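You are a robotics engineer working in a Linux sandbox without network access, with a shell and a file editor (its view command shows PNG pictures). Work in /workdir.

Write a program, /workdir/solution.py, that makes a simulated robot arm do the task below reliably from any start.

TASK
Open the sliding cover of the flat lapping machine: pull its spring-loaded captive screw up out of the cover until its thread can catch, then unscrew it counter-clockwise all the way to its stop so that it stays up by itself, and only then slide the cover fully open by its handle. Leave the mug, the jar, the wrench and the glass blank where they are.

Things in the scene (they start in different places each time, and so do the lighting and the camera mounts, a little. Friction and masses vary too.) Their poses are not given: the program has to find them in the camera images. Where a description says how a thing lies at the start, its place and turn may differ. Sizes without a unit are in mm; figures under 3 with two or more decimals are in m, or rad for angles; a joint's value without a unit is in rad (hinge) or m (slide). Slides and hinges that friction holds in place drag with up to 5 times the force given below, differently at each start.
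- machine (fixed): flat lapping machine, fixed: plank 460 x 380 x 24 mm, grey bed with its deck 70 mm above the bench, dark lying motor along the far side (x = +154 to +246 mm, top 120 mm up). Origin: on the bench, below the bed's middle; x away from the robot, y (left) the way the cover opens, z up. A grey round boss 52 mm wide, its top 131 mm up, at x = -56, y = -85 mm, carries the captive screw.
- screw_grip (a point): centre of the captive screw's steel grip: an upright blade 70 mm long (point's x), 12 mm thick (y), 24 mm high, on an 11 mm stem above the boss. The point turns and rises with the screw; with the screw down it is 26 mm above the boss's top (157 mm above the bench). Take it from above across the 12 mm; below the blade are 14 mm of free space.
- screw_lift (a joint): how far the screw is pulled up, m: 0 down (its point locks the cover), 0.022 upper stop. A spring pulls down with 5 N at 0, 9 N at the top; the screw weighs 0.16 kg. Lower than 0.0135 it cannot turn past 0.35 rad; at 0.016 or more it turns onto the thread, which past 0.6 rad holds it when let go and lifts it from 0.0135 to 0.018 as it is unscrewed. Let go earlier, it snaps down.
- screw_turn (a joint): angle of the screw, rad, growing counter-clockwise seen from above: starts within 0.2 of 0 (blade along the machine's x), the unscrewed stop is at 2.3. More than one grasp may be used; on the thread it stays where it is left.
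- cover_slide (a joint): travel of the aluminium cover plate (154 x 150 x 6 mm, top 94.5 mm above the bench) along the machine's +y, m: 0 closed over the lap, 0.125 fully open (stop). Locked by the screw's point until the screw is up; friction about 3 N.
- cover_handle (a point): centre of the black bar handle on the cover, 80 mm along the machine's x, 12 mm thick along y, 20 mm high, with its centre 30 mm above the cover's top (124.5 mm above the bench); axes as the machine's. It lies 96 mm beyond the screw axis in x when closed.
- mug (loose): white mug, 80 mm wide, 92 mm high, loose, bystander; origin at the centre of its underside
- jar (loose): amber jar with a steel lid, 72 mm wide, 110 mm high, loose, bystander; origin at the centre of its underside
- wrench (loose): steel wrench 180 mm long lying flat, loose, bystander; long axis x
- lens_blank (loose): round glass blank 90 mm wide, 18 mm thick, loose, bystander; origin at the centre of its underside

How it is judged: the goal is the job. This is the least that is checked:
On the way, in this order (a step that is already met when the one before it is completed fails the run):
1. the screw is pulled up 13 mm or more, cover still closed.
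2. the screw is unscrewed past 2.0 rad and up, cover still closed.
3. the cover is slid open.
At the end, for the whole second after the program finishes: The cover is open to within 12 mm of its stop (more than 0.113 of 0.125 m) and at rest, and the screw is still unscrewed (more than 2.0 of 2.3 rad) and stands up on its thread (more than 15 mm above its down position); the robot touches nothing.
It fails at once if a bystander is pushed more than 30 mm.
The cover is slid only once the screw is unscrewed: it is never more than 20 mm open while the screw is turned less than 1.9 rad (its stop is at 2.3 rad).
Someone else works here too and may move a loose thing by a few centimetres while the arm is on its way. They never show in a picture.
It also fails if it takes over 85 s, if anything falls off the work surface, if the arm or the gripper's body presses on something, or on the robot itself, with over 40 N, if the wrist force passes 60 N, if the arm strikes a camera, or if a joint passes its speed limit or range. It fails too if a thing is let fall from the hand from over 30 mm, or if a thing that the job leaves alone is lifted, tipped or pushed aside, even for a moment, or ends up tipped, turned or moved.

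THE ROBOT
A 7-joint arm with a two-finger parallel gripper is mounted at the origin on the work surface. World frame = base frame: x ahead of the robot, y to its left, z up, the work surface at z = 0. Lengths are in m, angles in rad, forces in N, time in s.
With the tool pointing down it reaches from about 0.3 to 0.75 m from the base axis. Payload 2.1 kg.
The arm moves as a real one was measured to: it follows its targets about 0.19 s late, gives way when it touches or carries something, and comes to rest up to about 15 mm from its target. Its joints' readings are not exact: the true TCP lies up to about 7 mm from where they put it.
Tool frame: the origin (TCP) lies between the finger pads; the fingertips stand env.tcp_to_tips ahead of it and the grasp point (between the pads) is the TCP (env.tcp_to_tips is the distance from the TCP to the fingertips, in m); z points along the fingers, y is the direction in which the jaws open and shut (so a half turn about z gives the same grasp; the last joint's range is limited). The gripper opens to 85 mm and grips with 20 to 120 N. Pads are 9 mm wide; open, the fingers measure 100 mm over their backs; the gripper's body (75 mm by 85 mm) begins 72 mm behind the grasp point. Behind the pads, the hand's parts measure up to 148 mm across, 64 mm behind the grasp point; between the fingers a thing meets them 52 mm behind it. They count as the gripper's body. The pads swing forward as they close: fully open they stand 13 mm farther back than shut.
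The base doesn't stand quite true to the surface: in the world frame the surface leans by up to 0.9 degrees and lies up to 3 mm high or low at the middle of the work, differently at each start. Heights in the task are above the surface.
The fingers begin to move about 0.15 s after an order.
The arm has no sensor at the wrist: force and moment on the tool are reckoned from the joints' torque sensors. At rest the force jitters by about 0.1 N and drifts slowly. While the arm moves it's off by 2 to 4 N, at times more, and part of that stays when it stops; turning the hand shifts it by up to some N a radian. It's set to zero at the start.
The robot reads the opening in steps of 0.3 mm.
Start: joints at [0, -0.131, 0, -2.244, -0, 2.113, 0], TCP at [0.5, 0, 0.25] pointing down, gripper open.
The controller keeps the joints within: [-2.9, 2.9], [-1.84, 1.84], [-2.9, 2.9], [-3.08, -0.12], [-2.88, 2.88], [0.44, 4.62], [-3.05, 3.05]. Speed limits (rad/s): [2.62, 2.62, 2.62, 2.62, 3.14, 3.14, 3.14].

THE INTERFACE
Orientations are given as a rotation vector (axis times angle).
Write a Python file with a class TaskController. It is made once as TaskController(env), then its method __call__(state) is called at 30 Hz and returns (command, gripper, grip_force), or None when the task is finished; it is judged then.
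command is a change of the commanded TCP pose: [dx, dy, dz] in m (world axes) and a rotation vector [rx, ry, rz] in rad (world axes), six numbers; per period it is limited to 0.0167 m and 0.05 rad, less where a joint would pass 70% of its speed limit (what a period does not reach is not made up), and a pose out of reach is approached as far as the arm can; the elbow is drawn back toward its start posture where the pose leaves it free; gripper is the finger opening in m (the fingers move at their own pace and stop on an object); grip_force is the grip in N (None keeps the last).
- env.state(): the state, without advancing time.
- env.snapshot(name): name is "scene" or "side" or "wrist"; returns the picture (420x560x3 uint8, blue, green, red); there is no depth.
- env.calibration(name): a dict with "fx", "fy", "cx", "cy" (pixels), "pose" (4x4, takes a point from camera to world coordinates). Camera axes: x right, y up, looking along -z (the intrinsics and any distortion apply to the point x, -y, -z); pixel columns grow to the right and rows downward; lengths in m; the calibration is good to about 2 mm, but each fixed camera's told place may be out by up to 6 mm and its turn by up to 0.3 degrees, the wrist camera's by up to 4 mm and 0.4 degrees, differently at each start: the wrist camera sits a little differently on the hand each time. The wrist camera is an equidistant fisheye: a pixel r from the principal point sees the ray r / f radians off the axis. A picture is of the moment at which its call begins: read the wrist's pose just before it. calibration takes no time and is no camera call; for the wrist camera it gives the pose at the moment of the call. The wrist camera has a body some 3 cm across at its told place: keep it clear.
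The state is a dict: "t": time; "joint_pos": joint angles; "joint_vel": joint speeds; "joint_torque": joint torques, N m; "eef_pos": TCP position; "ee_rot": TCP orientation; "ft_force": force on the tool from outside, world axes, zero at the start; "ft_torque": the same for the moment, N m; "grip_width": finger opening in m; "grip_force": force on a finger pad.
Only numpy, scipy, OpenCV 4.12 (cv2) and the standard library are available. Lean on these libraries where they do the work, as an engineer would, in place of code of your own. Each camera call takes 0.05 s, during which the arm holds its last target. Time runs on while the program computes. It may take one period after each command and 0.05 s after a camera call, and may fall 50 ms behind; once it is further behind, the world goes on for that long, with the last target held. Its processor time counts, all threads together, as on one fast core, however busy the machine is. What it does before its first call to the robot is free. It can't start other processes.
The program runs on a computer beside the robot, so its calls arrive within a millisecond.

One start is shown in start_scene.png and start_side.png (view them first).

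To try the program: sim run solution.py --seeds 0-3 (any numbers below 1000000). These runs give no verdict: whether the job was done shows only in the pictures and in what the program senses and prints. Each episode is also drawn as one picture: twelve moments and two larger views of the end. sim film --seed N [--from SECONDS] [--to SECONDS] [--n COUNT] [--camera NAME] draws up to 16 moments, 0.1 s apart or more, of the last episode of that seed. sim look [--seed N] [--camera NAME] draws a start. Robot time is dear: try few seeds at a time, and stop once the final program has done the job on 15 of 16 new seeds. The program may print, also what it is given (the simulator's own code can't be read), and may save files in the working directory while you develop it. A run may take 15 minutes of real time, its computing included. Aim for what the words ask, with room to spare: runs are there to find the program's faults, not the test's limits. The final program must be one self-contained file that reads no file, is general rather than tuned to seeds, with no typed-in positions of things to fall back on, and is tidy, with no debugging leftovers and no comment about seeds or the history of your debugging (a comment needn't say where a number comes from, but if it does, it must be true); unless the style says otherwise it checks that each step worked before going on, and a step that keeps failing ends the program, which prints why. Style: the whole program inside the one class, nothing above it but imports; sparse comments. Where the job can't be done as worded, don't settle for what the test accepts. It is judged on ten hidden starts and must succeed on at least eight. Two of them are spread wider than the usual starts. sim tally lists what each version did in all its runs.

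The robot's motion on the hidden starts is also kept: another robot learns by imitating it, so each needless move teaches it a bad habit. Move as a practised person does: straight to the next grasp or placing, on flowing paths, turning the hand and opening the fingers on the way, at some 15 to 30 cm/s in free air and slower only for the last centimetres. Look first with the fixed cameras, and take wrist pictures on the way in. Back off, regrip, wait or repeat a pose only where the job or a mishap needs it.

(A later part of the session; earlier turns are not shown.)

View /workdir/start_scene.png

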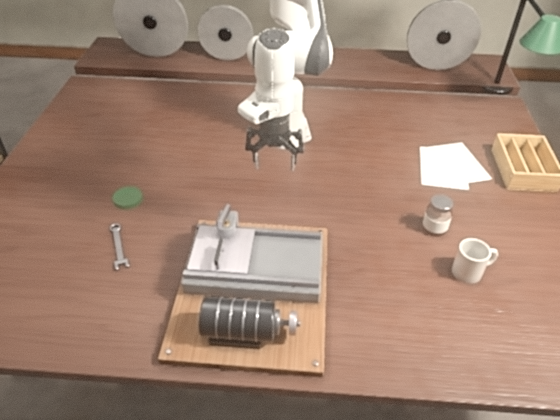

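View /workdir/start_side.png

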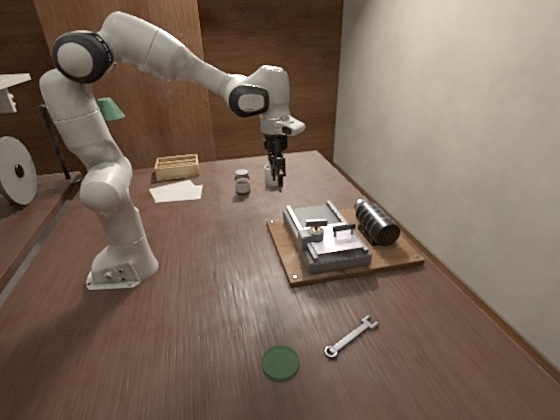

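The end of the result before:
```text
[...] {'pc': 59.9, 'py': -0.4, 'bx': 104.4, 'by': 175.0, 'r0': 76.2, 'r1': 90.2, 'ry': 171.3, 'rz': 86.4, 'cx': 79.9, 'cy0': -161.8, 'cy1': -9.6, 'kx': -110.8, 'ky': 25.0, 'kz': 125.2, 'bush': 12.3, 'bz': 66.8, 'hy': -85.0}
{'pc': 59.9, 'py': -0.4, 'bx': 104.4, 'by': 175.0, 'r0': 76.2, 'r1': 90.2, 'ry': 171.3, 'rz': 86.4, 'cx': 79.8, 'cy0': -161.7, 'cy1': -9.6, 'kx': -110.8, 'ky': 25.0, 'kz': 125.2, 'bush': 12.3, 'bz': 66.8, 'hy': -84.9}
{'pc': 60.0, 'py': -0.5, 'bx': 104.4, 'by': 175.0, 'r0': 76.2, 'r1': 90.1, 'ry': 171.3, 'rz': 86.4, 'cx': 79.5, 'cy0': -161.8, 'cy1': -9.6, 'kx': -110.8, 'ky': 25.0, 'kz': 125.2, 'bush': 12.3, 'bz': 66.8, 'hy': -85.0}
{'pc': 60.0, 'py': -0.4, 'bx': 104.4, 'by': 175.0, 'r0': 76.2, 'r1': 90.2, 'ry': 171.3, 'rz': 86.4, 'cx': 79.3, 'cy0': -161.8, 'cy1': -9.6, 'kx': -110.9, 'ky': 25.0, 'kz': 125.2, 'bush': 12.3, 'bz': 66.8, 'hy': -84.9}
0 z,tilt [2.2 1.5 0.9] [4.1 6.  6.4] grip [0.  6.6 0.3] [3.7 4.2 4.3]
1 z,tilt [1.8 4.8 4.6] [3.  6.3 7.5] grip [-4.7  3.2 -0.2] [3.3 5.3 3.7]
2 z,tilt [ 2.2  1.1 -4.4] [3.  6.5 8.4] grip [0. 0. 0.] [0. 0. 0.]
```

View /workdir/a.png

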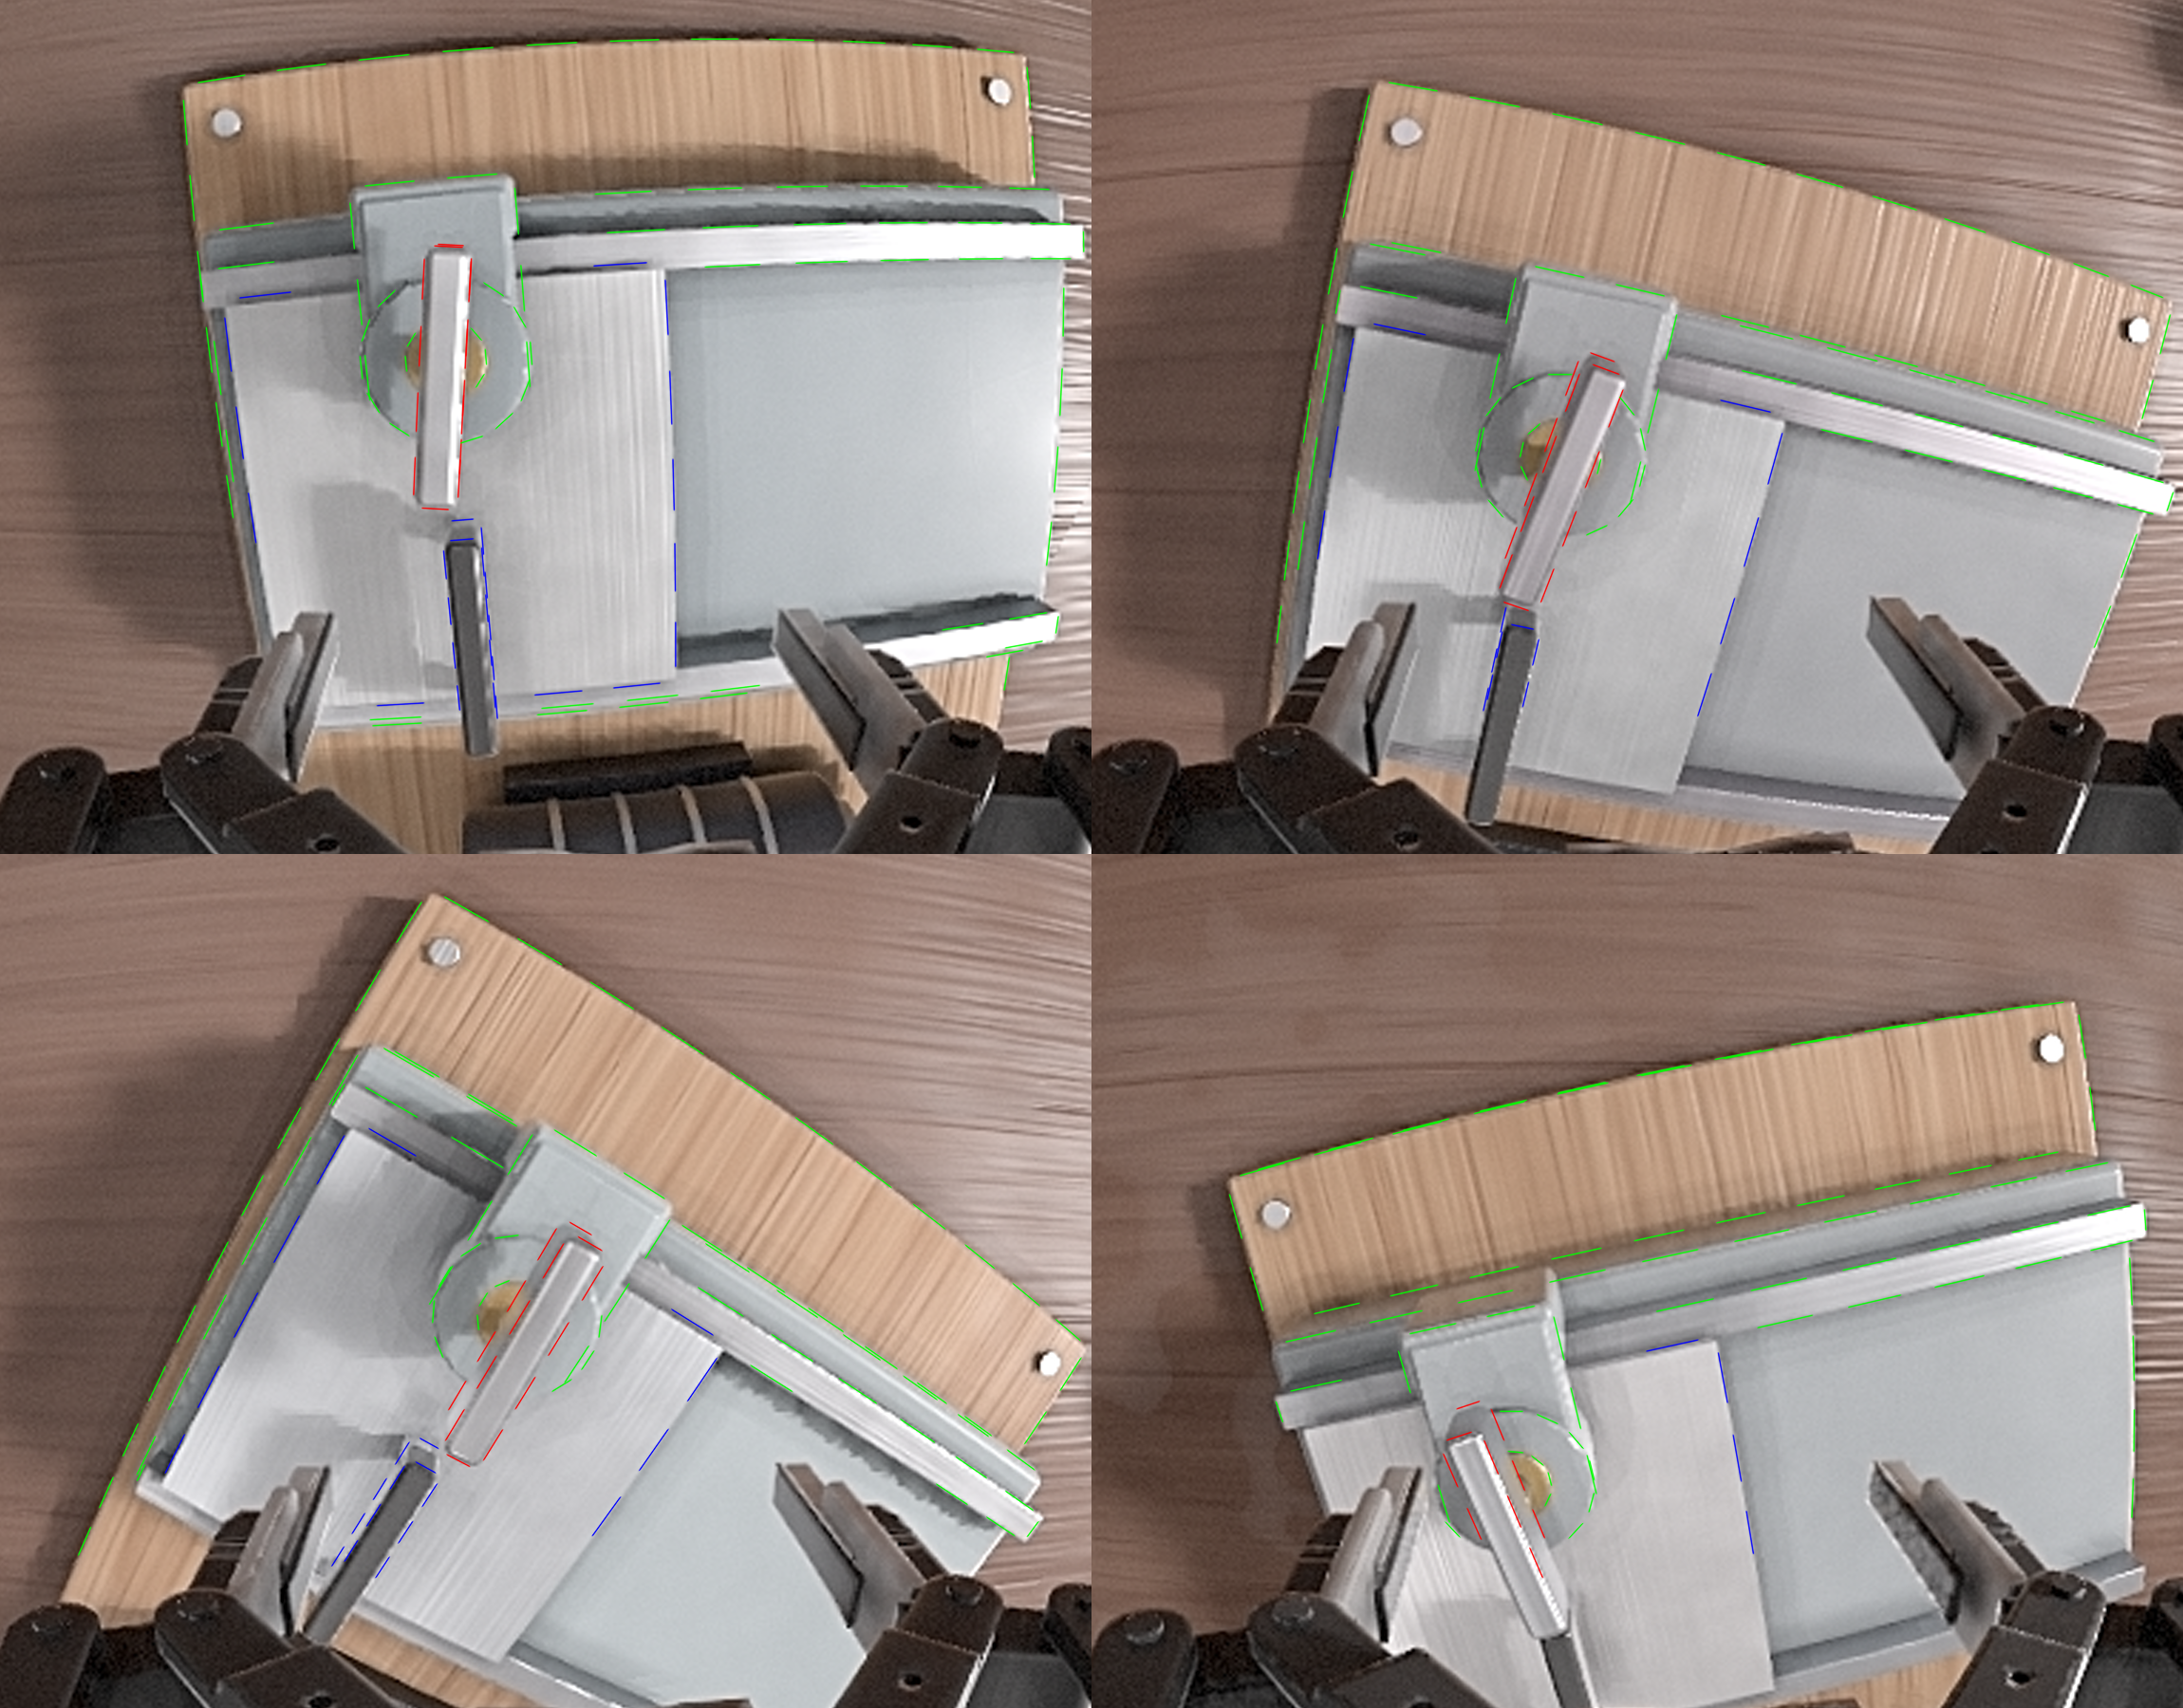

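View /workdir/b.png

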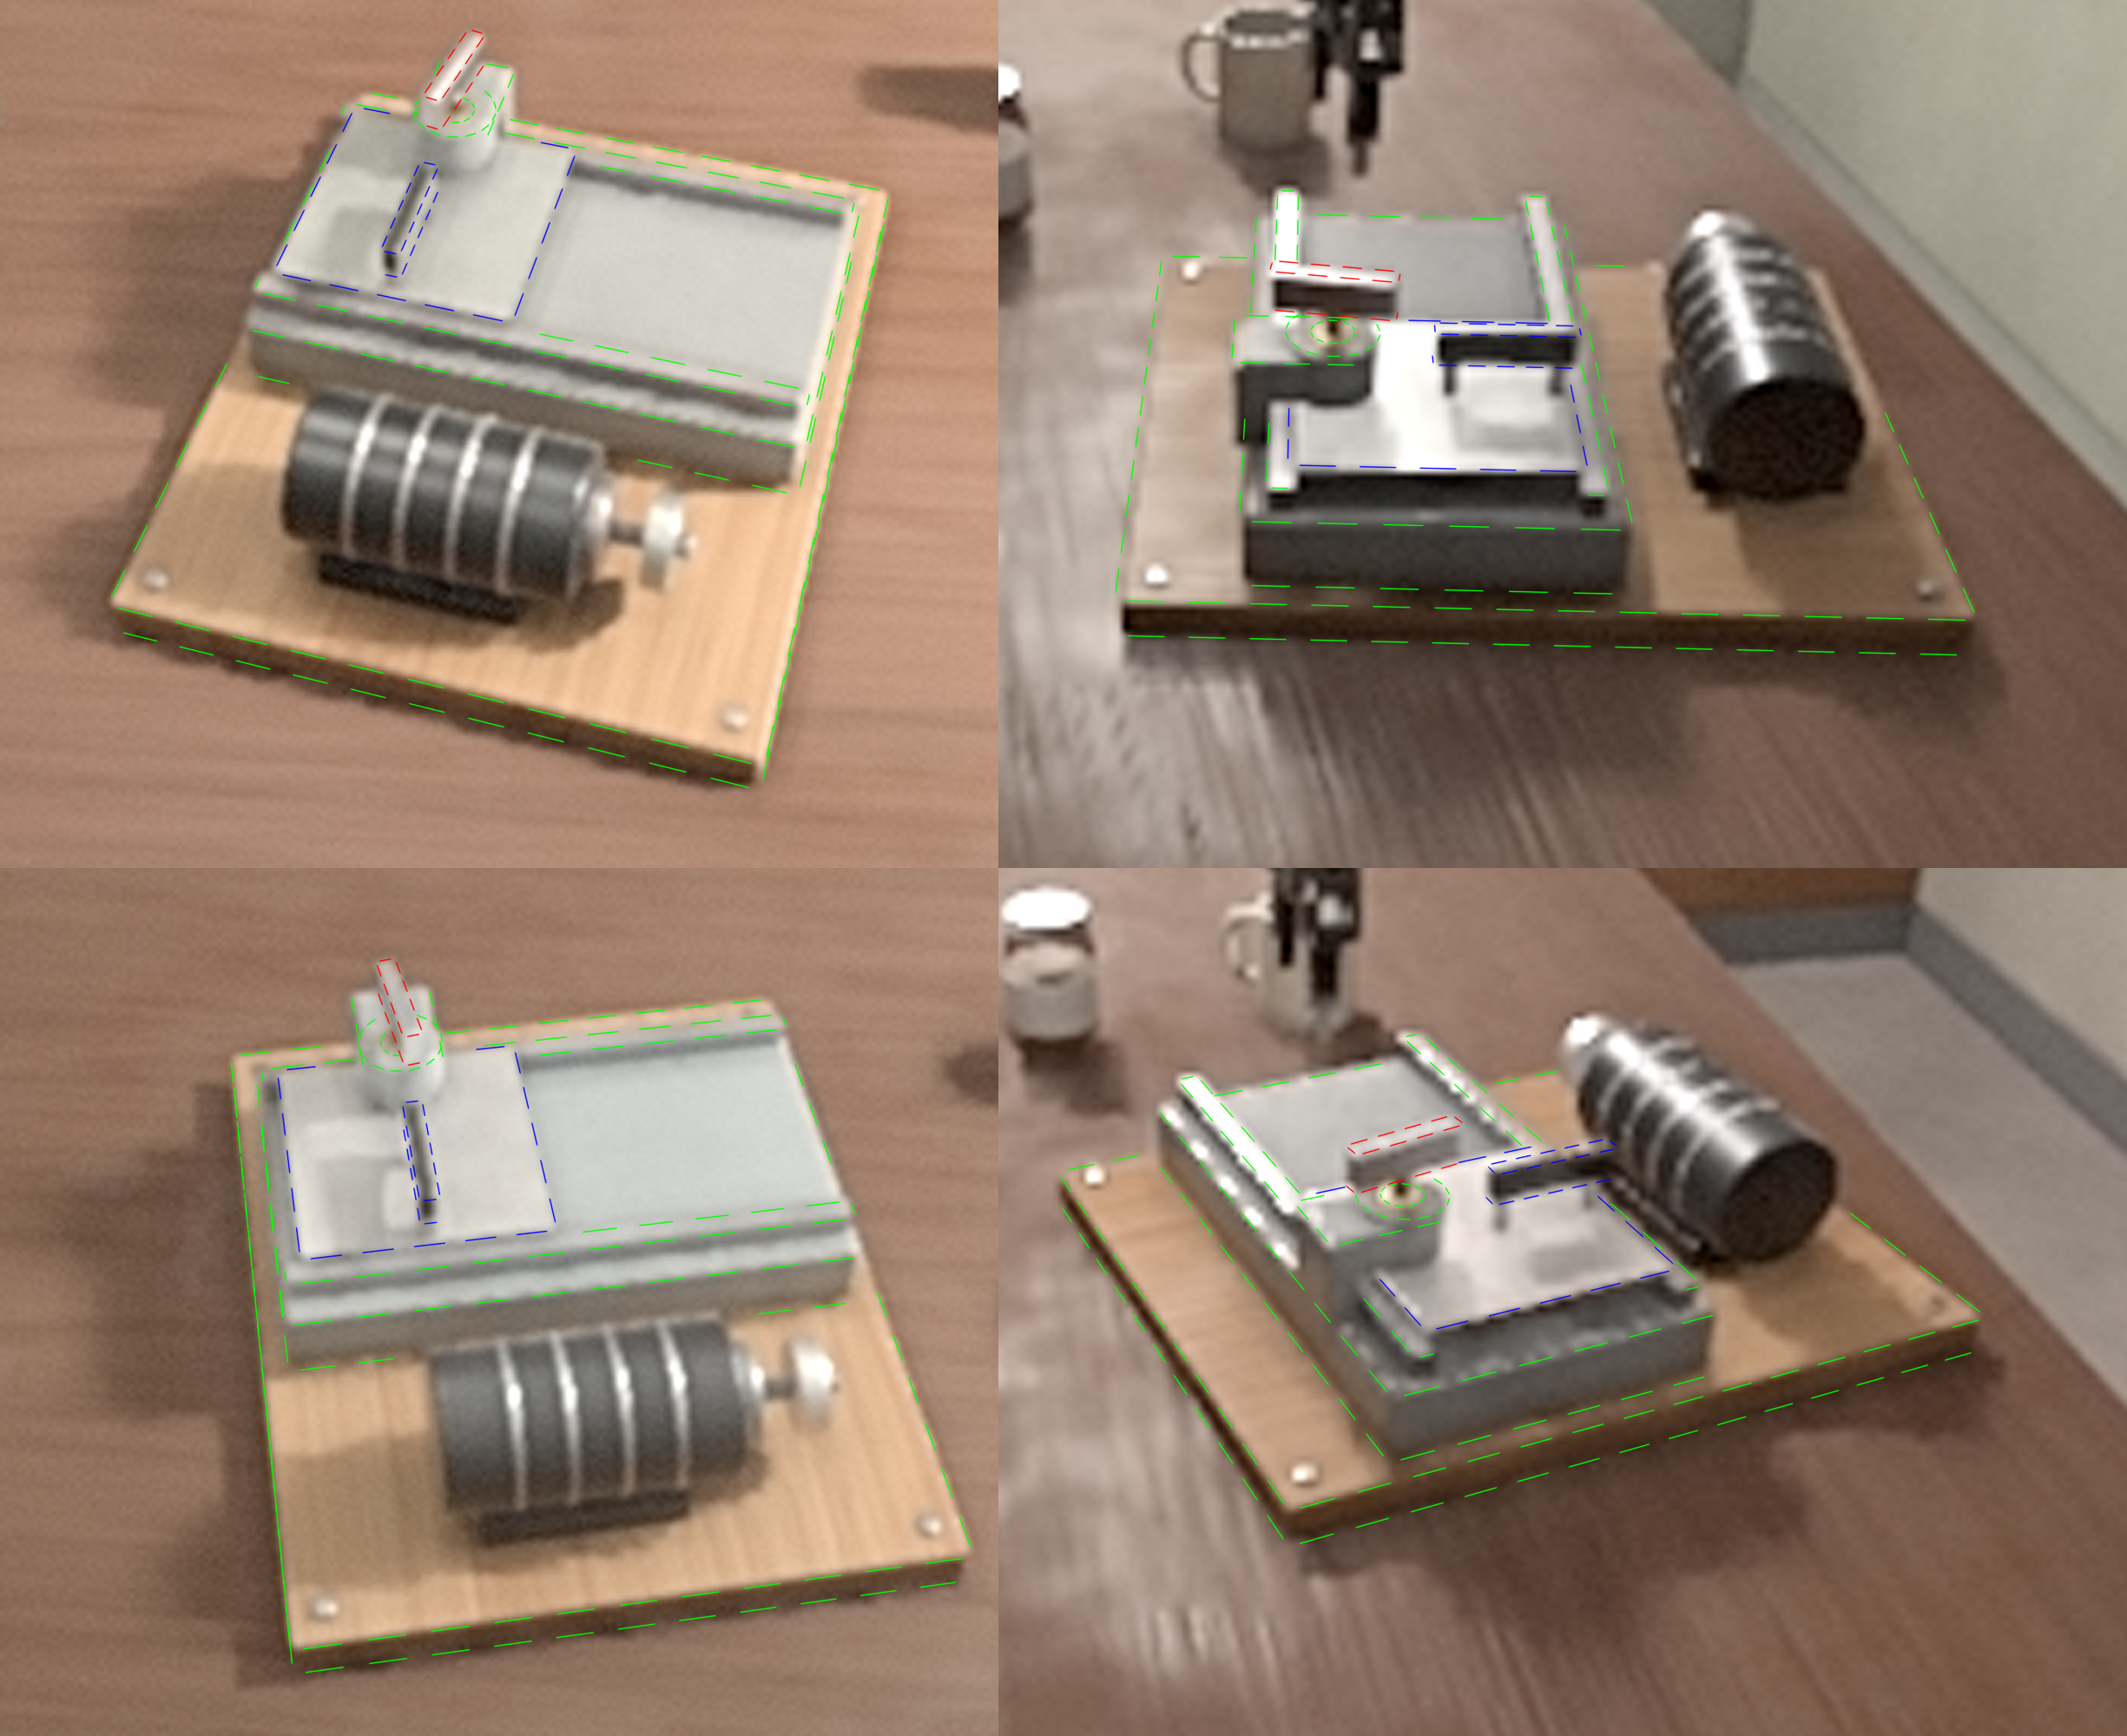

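```bash
cd /workdir; cat > solution.py <<'E'
import cv2
import numpy as np
from scipy.ndimage import gaussian_filter1d
from scipy.spatial.transform import Rotation


class TaskController:
    """Pulls up and unscrews the captive screw, then slides the lapping machine's cover open."""

    class Failure(Exception):
        pass

    # Machine state: position (0-2), lean (3-4), then these.
    YAW, TURN, LIFT, SLIDE = 5, 6, 7, 8
    BASE, COVER, SCREW = 0, 1, 2
    AXIS = np.array([-0.056, -0.085, 0.0])
    GRIP = np.array([0.0, 0.0, 0.157])
    HANDLE = np.array([0.040, -0.085, 0.1245])
    # Part, corners in mm, edges to match (2: top and bottom, 1: top, 0: none).
    BOXES = (
        (BASE, (-170, -190, 0), (290, 190, 24), 2),         # plank
        (BASE, (-105, -175, 24), (105, 175, 67), 2),        # bed
        (BASE, (-90, -171, 70), (-76, 171, 87), 1),         # rails
        (BASE, (76, -171, 70), (90, 171, 87), 1),
        (BASE, (-111, -110, 100), (-56, -60, 125), 1),      # bracket of the boss
        (BASE, (154, -90, 24), (246, 80, 115), 0),          # motor
        (COVER, (-77, -161, 88.5), (77, -10, 94.5), 1),     # plate
        (COVER, (0, -91, 114.5), (80, -79, 134.5), 2),      # handle
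        (SCREW, (-35, -6, 145), (35, 6, 169), 2),           # blade
    )
    TURN_STOP, SLIDE_STOP = 2.3, 0.125
    OPENING = 0.05
    DT, LAG = 1 / 30, 0.19

    def __init__(self, env):
        self.env = env
        self.edges, self.parts = self.model_edges()
        self.state = env.state()
        self.target_pos = np.array([0.5, 0.0, 0.25])
        self.target_rot = self.hand_rot(0.0)
        self.origin = np.append(self.target_pos, 0.0)
        self.strokes = []
        self.trim = np.zeros(6)
        self.gain = np.full(6, 2.5)
        self.opening, self.force = 0.085, 40.0
        self.job = self.run()

    def __call__(self, state):
        self.state = state
        try:
            next(self.job)
        except StopIteration:
            return None
        except self.Failure as why:
            print("Stopped:", why)
            return None
        return self.servo(), self.opening, self.force

    # ---- the job

    def run(self):
        self.locate()
        yield
        yield from self.reach_screw()
        yield from self.grasp(100.0)
        yield from self.pull_up()
        yield from self.unscrew()
        yield from self.release()
        yield from self.reach_handle()
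        yield from self.grasp(60.0)
        yield from self.slide()
        yield from self.release()
        self.move([0, 0, 0.07, 0], 0.8)
        yield from self.finish()
        self.look()

    def screw_goal(self):
        m = self.machine
        return np.append(self.point(self.SCREW, self.GRIP + [0, 0, 0.003]), m[self.YAW] + m[self.TURN] + self.flip)

    def reach_screw(self):
        self.flip = 0.0
        self.look()
        yield
        goal = self.screw_goal()
        step = goal - self.goal()
        across = self.duration(step * [1, 1, 0, 1])
        self.opening = self.OPENING
        self.move(step * [1, 1, 0, 1], across)
        self.move([0, 0, step[2] + 0.045, 0], across + 0.2)
        yield from self.wait(across - 0.1)
        self.look()
        self.move((self.screw_goal() - goal), 0.5)
        yield from self.wait(0.1)
        self.move([0, 0, -0.045, 0], 0.9)
        yield from self.finish()
        yield from self.wait(0.2)
        self.look()

    def grasp(self, force):
        self.opening, self.force = 0.0, force
        self.gain[:] = 0
        yield from self.wait(1.0)

    def pull_up(self):
        self.rebase()
        self.move([0, 0, 0.021, 0], 0.8)
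        self.gain[2] = 2.5
        yield from self.wait(1.6)

    def unscrew(self):
        self.move([0, 0, 0, self.machine[self.YAW] + self.flip + self.TURN_STOP + 0.15 - self.goal()[3]], 3.2)
        yield from self.finish()
        yield from self.wait(0.5)
        self.machine[self.TURN], self.machine[self.LIFT] = self.TURN_STOP, 0.018

    def release(self):
        self.opening = self.OPENING
        self.move(self.pose() - self.goal(), 0.3)
        yield from self.wait(0.8)
        self.gain[:] = 2.5

    def reach_handle(self):
        self.move([0, 0, 0.045, 0], 0.7)
        yield from self.wait(0.7)
        self.look()
        goal = np.append(self.point(self.COVER, self.HANDLE + [0, 0, 0.003]), self.machine[self.YAW])
        step = goal - self.goal()
        across = self.duration(step * [1, 1, 0, 1])
        self.move(step * [1, 1, 0, 1], across)
        yield from self.wait(across - 0.4)
        self.move([0, 0, step[2], 0], 1.2)
        yield from self.wait(0.5)
        self.look()
        yield from self.finish()

    def slide(self):
        self.rebase()
        along = self.frames(self.machine)[0][self.BASE][:, 1]
        self.gain[:] = [1, 1, 0, 2, 2, 2]
        self.move(np.append(along * (self.SLIDE_STOP + 0.004), 0), 1.8)
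        yield from self.finish()
        yield from self.wait(0.6)
        self.machine[self.SLIDE] = self.SLIDE_STOP

    # ---- motion: the path (x, y, z, yaw) is a sum of overlapping minimum-jerk strokes

    @staticmethod
    def hand_rot(yaw):
        return Rotation.from_euler("xz", [np.pi, yaw])

    @staticmethod
    def duration(step):
        return max(0.5 + np.linalg.norm(step[:3]) / 0.28, 0.3 + abs(step[3]) / 0.9)

    def move(self, step, duration):
        self.strokes.append((self.state["t"], duration, np.array(step, float)))

    def path(self, t):
        p = self.origin.copy()
        for start, duration, step in self.strokes:
            s = min(max((t - start) / duration, 0.0), 1.0)
            p += step * s**3 * (10 - 15 * s + 6 * s * s)
        return p

    def goal(self):
        return self.path(np.inf)

    def error(self):
        p = self.path(self.state["t"] - self.LAG)
        turn = self.hand_rot(p[3]) * Rotation.from_rotvec(self.state["ee_rot"]).inv()
        return np.append(p[:3] - self.state["eef_pos"], turn.as_rotvec())

    def pose(self):
        return self.path(self.state["t"] - self.LAG) - self.error()[[0, 1, 2, 5]]

    def rebase(self):
        """Restarts the path from where the hand is, without changing the command."""
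        here = self.pose()
        self.trim[[0, 1, 2, 5]] += self.path(self.state["t"]) - here
        self.origin, self.strokes = here, []

    def servo(self):
        self.trim += self.gain * self.error() * self.DT
        p = self.path(self.state["t"] + self.DT)
        shift = p[:3] + self.trim[:3] - self.target_pos
        turn = (Rotation.from_rotvec(self.trim[3:]) * self.hand_rot(p[3]) * self.target_rot.inv()).as_rotvec()
        shift /= max(1.0, np.linalg.norm(shift) / 0.0165)
        turn /= max(1.0, np.linalg.norm(turn) / 0.0495)
        self.target_pos += shift
        self.target_rot = Rotation.from_rotvec(turn) * self.target_rot
        return np.append(shift, turn)

    def wait(self, seconds):
        end = self.state["t"] + seconds
        while self.state["t"] < end:
            yield

    def finish(self):
        yield from self.wait(max(s + d for s, d, _ in self.strokes) + self.LAG - self.state["t"])

    # ---- vision

    def model_edges(self):
        edges, parts = [], []

        def add(points, part):
            edges.extend(zip(points, points[1:]))
            parts.extend([part] * (len(points) - 1))

        for part, lo, hi, faces in self.BOXES:
            piece = 18 if hi[1] - lo[1] < 20 else 35
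            for z in (hi[2], lo[2])[:faces]:
                corners = np.array([[lo[0], lo[1], z], [hi[0], lo[1], z], [hi[0], hi[1], z], [lo[0], hi[1], z]])
                for a, b in zip(corners, np.roll(corners, -1, 0)):
                    add(np.linspace(a, b, int(np.ceil(np.linalg.norm(b - a) / piece)) + 1) / 1000, part)
        for radius, count in ((0.0264, 14), (0.0127, 10)):  # boss and its brass bush
            a = np.linspace(0, 2 * np.pi, count + 1)
            add(self.AXIS + np.c_[radius * np.cos(a), radius * np.sin(a), np.full_like(a, 0.131)], self.BASE)
        return np.array(edges), np.array(parts)

    def frames(self, m):
        base, screw = (Rotation.from_rotvec([m[3], m[4], 0])
                       * Rotation.from_euler("z", [m[self.YAW], m[self.YAW] + m[self.TURN]])).as_matrix()
        shifts = np.array([[0, 0, 0], [0, m[self.SLIDE], 0], self.AXIS + [0, 0, m[self.LIFT]]])
        return np.array([base, base, screw]), m[:3] + shifts @ base.T

    def point(self, part, local):
        rot, origin = self.frames(self.machine)
        return rot[part] @ local + origin[part]

    def placed_edges(self, m):
        rot, origin = self.frames(m)
        return self.edges @ rot[self.parts].transpose(0, 2, 1) + origin[self.parts, None]

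    def picture(self, name):
        view = dict(self.env.calibration(name), hand=self.env.state() if name == "wrist" else None)
        view["image"] = self.env.snapshot(name)
        return view

    @staticmethod
    def project(view, points):
        q = (points - view["pose"][:3, 3]) @ view["pose"][:3, :3] * [1, -1, -1]
        r = np.hypot(q[..., 0], q[..., 1]) + 1e-12
        scale = 1 / q[..., 2] if view["hand"] is None else np.arctan2(r, q[..., 2]) / r
        return q[..., :2] * scale[..., None] * [view["fx"], view["fy"]] + [view["cx"], view["cy"]]

    def visible(self, view, m, edges):
        points = edges[:, :1] + (edges[:, 1:] - edges[:, :1]) * [[0.2], [0.5], [0.8]]
        rot, origin = self.frames(m)
        solids = [(rot[k], origin[k], np.add(lo, 0.3) / 1000, np.add(hi, -0.3) / 1000) for k, lo, hi, _ in self.BOXES]
        bottom = 413
        hand = view["hand"]
        if hand is not None:
            bottom = 305  # the gripper's body fills the rows below
            tool, half = Rotation.from_rotvec(hand["ee_rot"]).as_matrix(), hand["grip_width"] / 2
            for y in (half - 0.002, -half - 0.016):
                solids.append((tool, hand["eef_pos"], (-0.011, y, -0.07), (0.011, y + 0.018, 0.019)))
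        pixels = self.project(view, points)
        seen = ((pixels > 6) & (pixels < [553, bottom])).all(-1)
        for axes, centre, lo, hi in solids:
            start = (points - centre) @ axes
            ray = (view["pose"][:3, 3] - centre) @ axes - start + 1e-12
            a, b = (lo - start) / ray, (hi - start) / ray
            seen &= np.maximum(np.minimum(a, b).max(-1), 0) >= np.minimum(np.maximum(a, b).min(-1), 1)
        return seen.all(1)

    def scan(self, view, m, reach):
        """Across each visible model edge: its motion with the state, and the picture's edges nearby."""
        edges = self.placed_edges(m)
        ends = self.project(view, edges)
        along = ends[:, 1] - ends[:, 0]
        length = np.linalg.norm(along, axis=1)
        use = self.visible(view, m, edges) & (length > 2.5)
        if not use.any():
            raise self.Failure("the machine is out of a camera's view")
        ends, along = ends[use], along[use]
        normal = along[:, ::-1] * [-1, 1] / length[use, None]
        jacobian = np.stack([((self.project(view, self.placed_edges(m + d)[use]) - ends).mean(1) * normal).sum(1)
                             for d in np.eye(9) * 1e-4], 1) / 1e-4
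        offsets = np.arange(-reach, reach + 0.1, 0.5)
        grid = (ends[:, None, None, 0] + along[:, None, None] * np.linspace(0.1, 0.9, 8)[:, None, None]
                + normal[:, None, None] * offsets[:, None])
        colour = cv2.remap(view["image"], grid.reshape(-1, len(offsets), 2).astype(np.float32), None,
                           cv2.INTER_LINEAR, borderMode=cv2.BORDER_REPLICATE)
        colour = colour.reshape(len(ends), 8, -1, 3).mean(1)
        slope = 2 * gaussian_filter1d(np.log(colour + 25), 1.6, axis=1, order=1)
        e = np.hypot(slope.mean(2), 3 * slope.std(2))
        left, mid, right = e[:, :-2], e[:, 1:-1], e[:, 2:]
        peak = (mid > left) & (mid >= right)
        place = offsets[1:-1] + 0.25 * (right - left) / np.where(peak, 2 * mid - left - right, np.inf)
        return jacobian, place, peak * mid**2 / (mid**2 + 0.04**2), self.parts[use]

    def fit(self, views, start, spread, schedule):
        """Draws the model onto the pictures' edges, narrowing the search; returns the state and each edge's match."""
        m, prior = start.copy(), np.maximum(spread, 1e-7) ** -2.0
        for widths in schedule:
            scans = [self.scan(view, m, 3 * widths[0] + 2) for view in views]
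            jacobian, place, strength, parts = (np.concatenate(x) for x in zip(*scans))
            step = np.zeros(9)
            for width in np.repeat(widths, 3):
                match = strength * np.exp(-0.5 * ((place - (jacobian @ step)[:, None]) / width) ** 2)
                total = match.sum(1) + 1e-9
                weighted = jacobian.T * total / (total + 0.3) / width**2
                step = np.linalg.solve(weighted @ jacobian + np.diag(prior),
                                       weighted @ ((match * place).sum(1) / total) + (start - m) * prior)
            m += step
        return m, match.max(1), parts

    def search(self, view):
        """Finds the grey bed, dark motor and yellow plank in a top-down map of the bench."""
        blue, green, red = cv2.split(cv2.GaussianBlur(view["image"], (0, 0), 1).astype(np.float32) + 1)
        light = (blue + green + red) / np.median(blue + green + red)
        warmth, yellow = (red - blue) / (red + blue), (green - blue) / (green + blue)
        cues = (
            (np.clip(1 - abs(warmth) / np.median(warmth), 0, 1) * np.clip(2 * light - 1, 0, 1), 0.075, (-0.125, 0.115, -0.175, 0.175)),
            (np.clip(2 - 2 * light, 0, 1), 0.09, (0.14, 0.255, -0.09, 0.08)),
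            (np.clip((yellow - np.median(yellow)) / 0.08, 0, 1), 0.024, (-0.18, 0.28, -0.19, 0.19)),
        )
        cell = 0.007
        x, y = np.mgrid[0.1:1.15:cell, -0.65:0.65:cell]
        maps = [cv2.remap(cue, self.project(view, np.dstack([x, y, np.full_like(x, z)])).astype(np.float32), None,
                          cv2.INTER_LINEAR, borderMode=cv2.BORDER_REPLICATE) for cue, z, _ in cues]
        u, v = np.mgrid[-54:55, -54:55] * cell
        found = []
        for yaw in np.radians(np.arange(-88, 89, 4)):
            a, b = u * np.cos(yaw) + v * np.sin(yaw), v * np.cos(yaw) - u * np.sin(yaw)
            score = 0
            for plan, (_, _, (x0, x1, y0, y1)) in zip(maps, cues):
                out = np.maximum(np.maximum(x0 - a, a - x1), np.maximum(y0 - b, b - y1))
                inside, around = out < 0, (out >= 0) & (out < 0.03)
                score = score + cv2.filter2D(plan, -1, (inside / inside.sum() - around / around.sum()).astype(np.float32))
            k = score.argmax()
            found.append((score.flat[k], x.flat[k], y.flat[k], yaw))
        _, x, y, yaw = max(found)
        return np.array([x, y, 0, 0, 0, yaw, 0, 0, 0])

    def locate(self):
        views = [self.picture("scene"), self.picture("side")]
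        spread = [0.02, 0.02, 0.004, 0.005, 0.005, 0.08, 0, 0, 0]
        self.machine, match, _ = self.fit(views, self.search(views[0]), spread, ((4, 3, 2), (2, 1.5, 1, 1)))

    def look(self):
        view = self.picture("wrist")
        spread = [0.007, 0.007, 0.005, 0.008, 0.008, 0.02, 0.15, 0, 0]
        self.machine, match, _ = self.fit([view], self.machine, spread, ((7, 5, 4, 3), (3, 2, 1.5, 1, 1)))
        print(round(self.state["t"], 2), np.round(self.machine * 1000, 1), np.round(self.point(2, self.GRIP) * 1000, 1), match.mean().round(2))
E
cat > wrap.txt <<'E'

import pickle as _pk, time as _tm, sys as _sys
np.set_printoptions(suppress=True,linewidth=170)
_Base=TaskController
class TaskController(_Base):
    def __init__(s,env):
        s._log=[]; s._pics=[]; s._id=None
        super().__init__(env)
    def picture(s,name):
        v=super().picture(name); s._pics.append((name,s.state['t'],v,getattr(s,'machine',np.zeros(9)).copy())); return v
    def __call__(s,st):
        t=_tm.process_time(); r=super().__call__(st); t=_tm.process_time()-t
        g=s.job; names=[]
        while g is not None and hasattr(g,'gi_code'): names.append(g.gi_code.co_name); g=g.gi_yieldfrom
        s._log.append(dict(st,ref=s.path(st['t']),pose=s.pose(),err=s.error(),trim=s.trim.copy(),cpu=t,phase='/'.join(n for n in names[1:] if n not in('wait','finish')),opening=s.opening,tp=s.target_pos.copy(),machine=s.machine.copy() if hasattr(s,'machine') else None))
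        if r is None:
            for n in('wrist','side','scene'): s.picture(n)
            name='logs/%s_%04d_%04d.pkl'%(TAG,int(s.machine[0]*1000),int(s.machine[1]*1000+500))
            _pk.dump((s._log,s._pics),open(name,'wb')); print(name)
        return r
E
cat > go.sh <<'E'
#!/bin/bash
mkdir -p logs; (cat ${3:-solution.py}; echo "TAG='$1'"; cat wrap.txt) > logged.py; sim run logged.py --seeds $2
E
chmod +x go.sh; python3 -c "import matplotlib; print(matplotlib.__version__)"; ./go.sh a 2
```

```text
seed 2: ran (21.69 s, 0.28 s of it while the program computed)
  peaks (forces smoothed over 0.04 s; joint_speed as a share of its limit): {'wrist_N': 10.73, 'joint_speed': 0.46}
  printed:
    0.41 [ 594.1   43.7    0.7    7.3   -7.6 -537.3   16.     0.    -0. ] [501.3  -1.8 156.7] 0.72
    1.29 [ 595.    42.5    0.7    8.   -11.3 -538.1   25.7    0.    -0. ] [501.5  -3.1 156.3] 0.68
    2.74 [ 594.9   42.7    1.3   10.1  -15.2 -534.7   33.4    0.    -0. ] [501.1  -3.5 156.5] 0.65
    10.79 [ 589.4   45.1    1.     5.6   -8.7 -535.4 2289.6   18.    -0. ] [496.3  -0.4 174.9] 0.74
    13.88 [ 594.8   41.9    0.2    6.6  -13.9 -536.2 2283.4   18.     0. ] [500.8  -3.7 173.6] 0.74
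    20.19 [ 594.5   42.1    1.3    5.3  -11.7 -534.3 2336.7   18.   125. ] [501.   -3.5 175. ] 0.71
    logs/a_0594_0542.pkl
seed 2 drawn, picture: /workdir/pics/film_17_2.png
1 run
Traceback (most recent call last):
  File "<string>", line 1, in <module>
    import matplotlib; print(matplotlib.__version__)
    ^^^^^^^^^^^^^^^^^
ModuleNotFoundError: No module named 'matplotlib'
```

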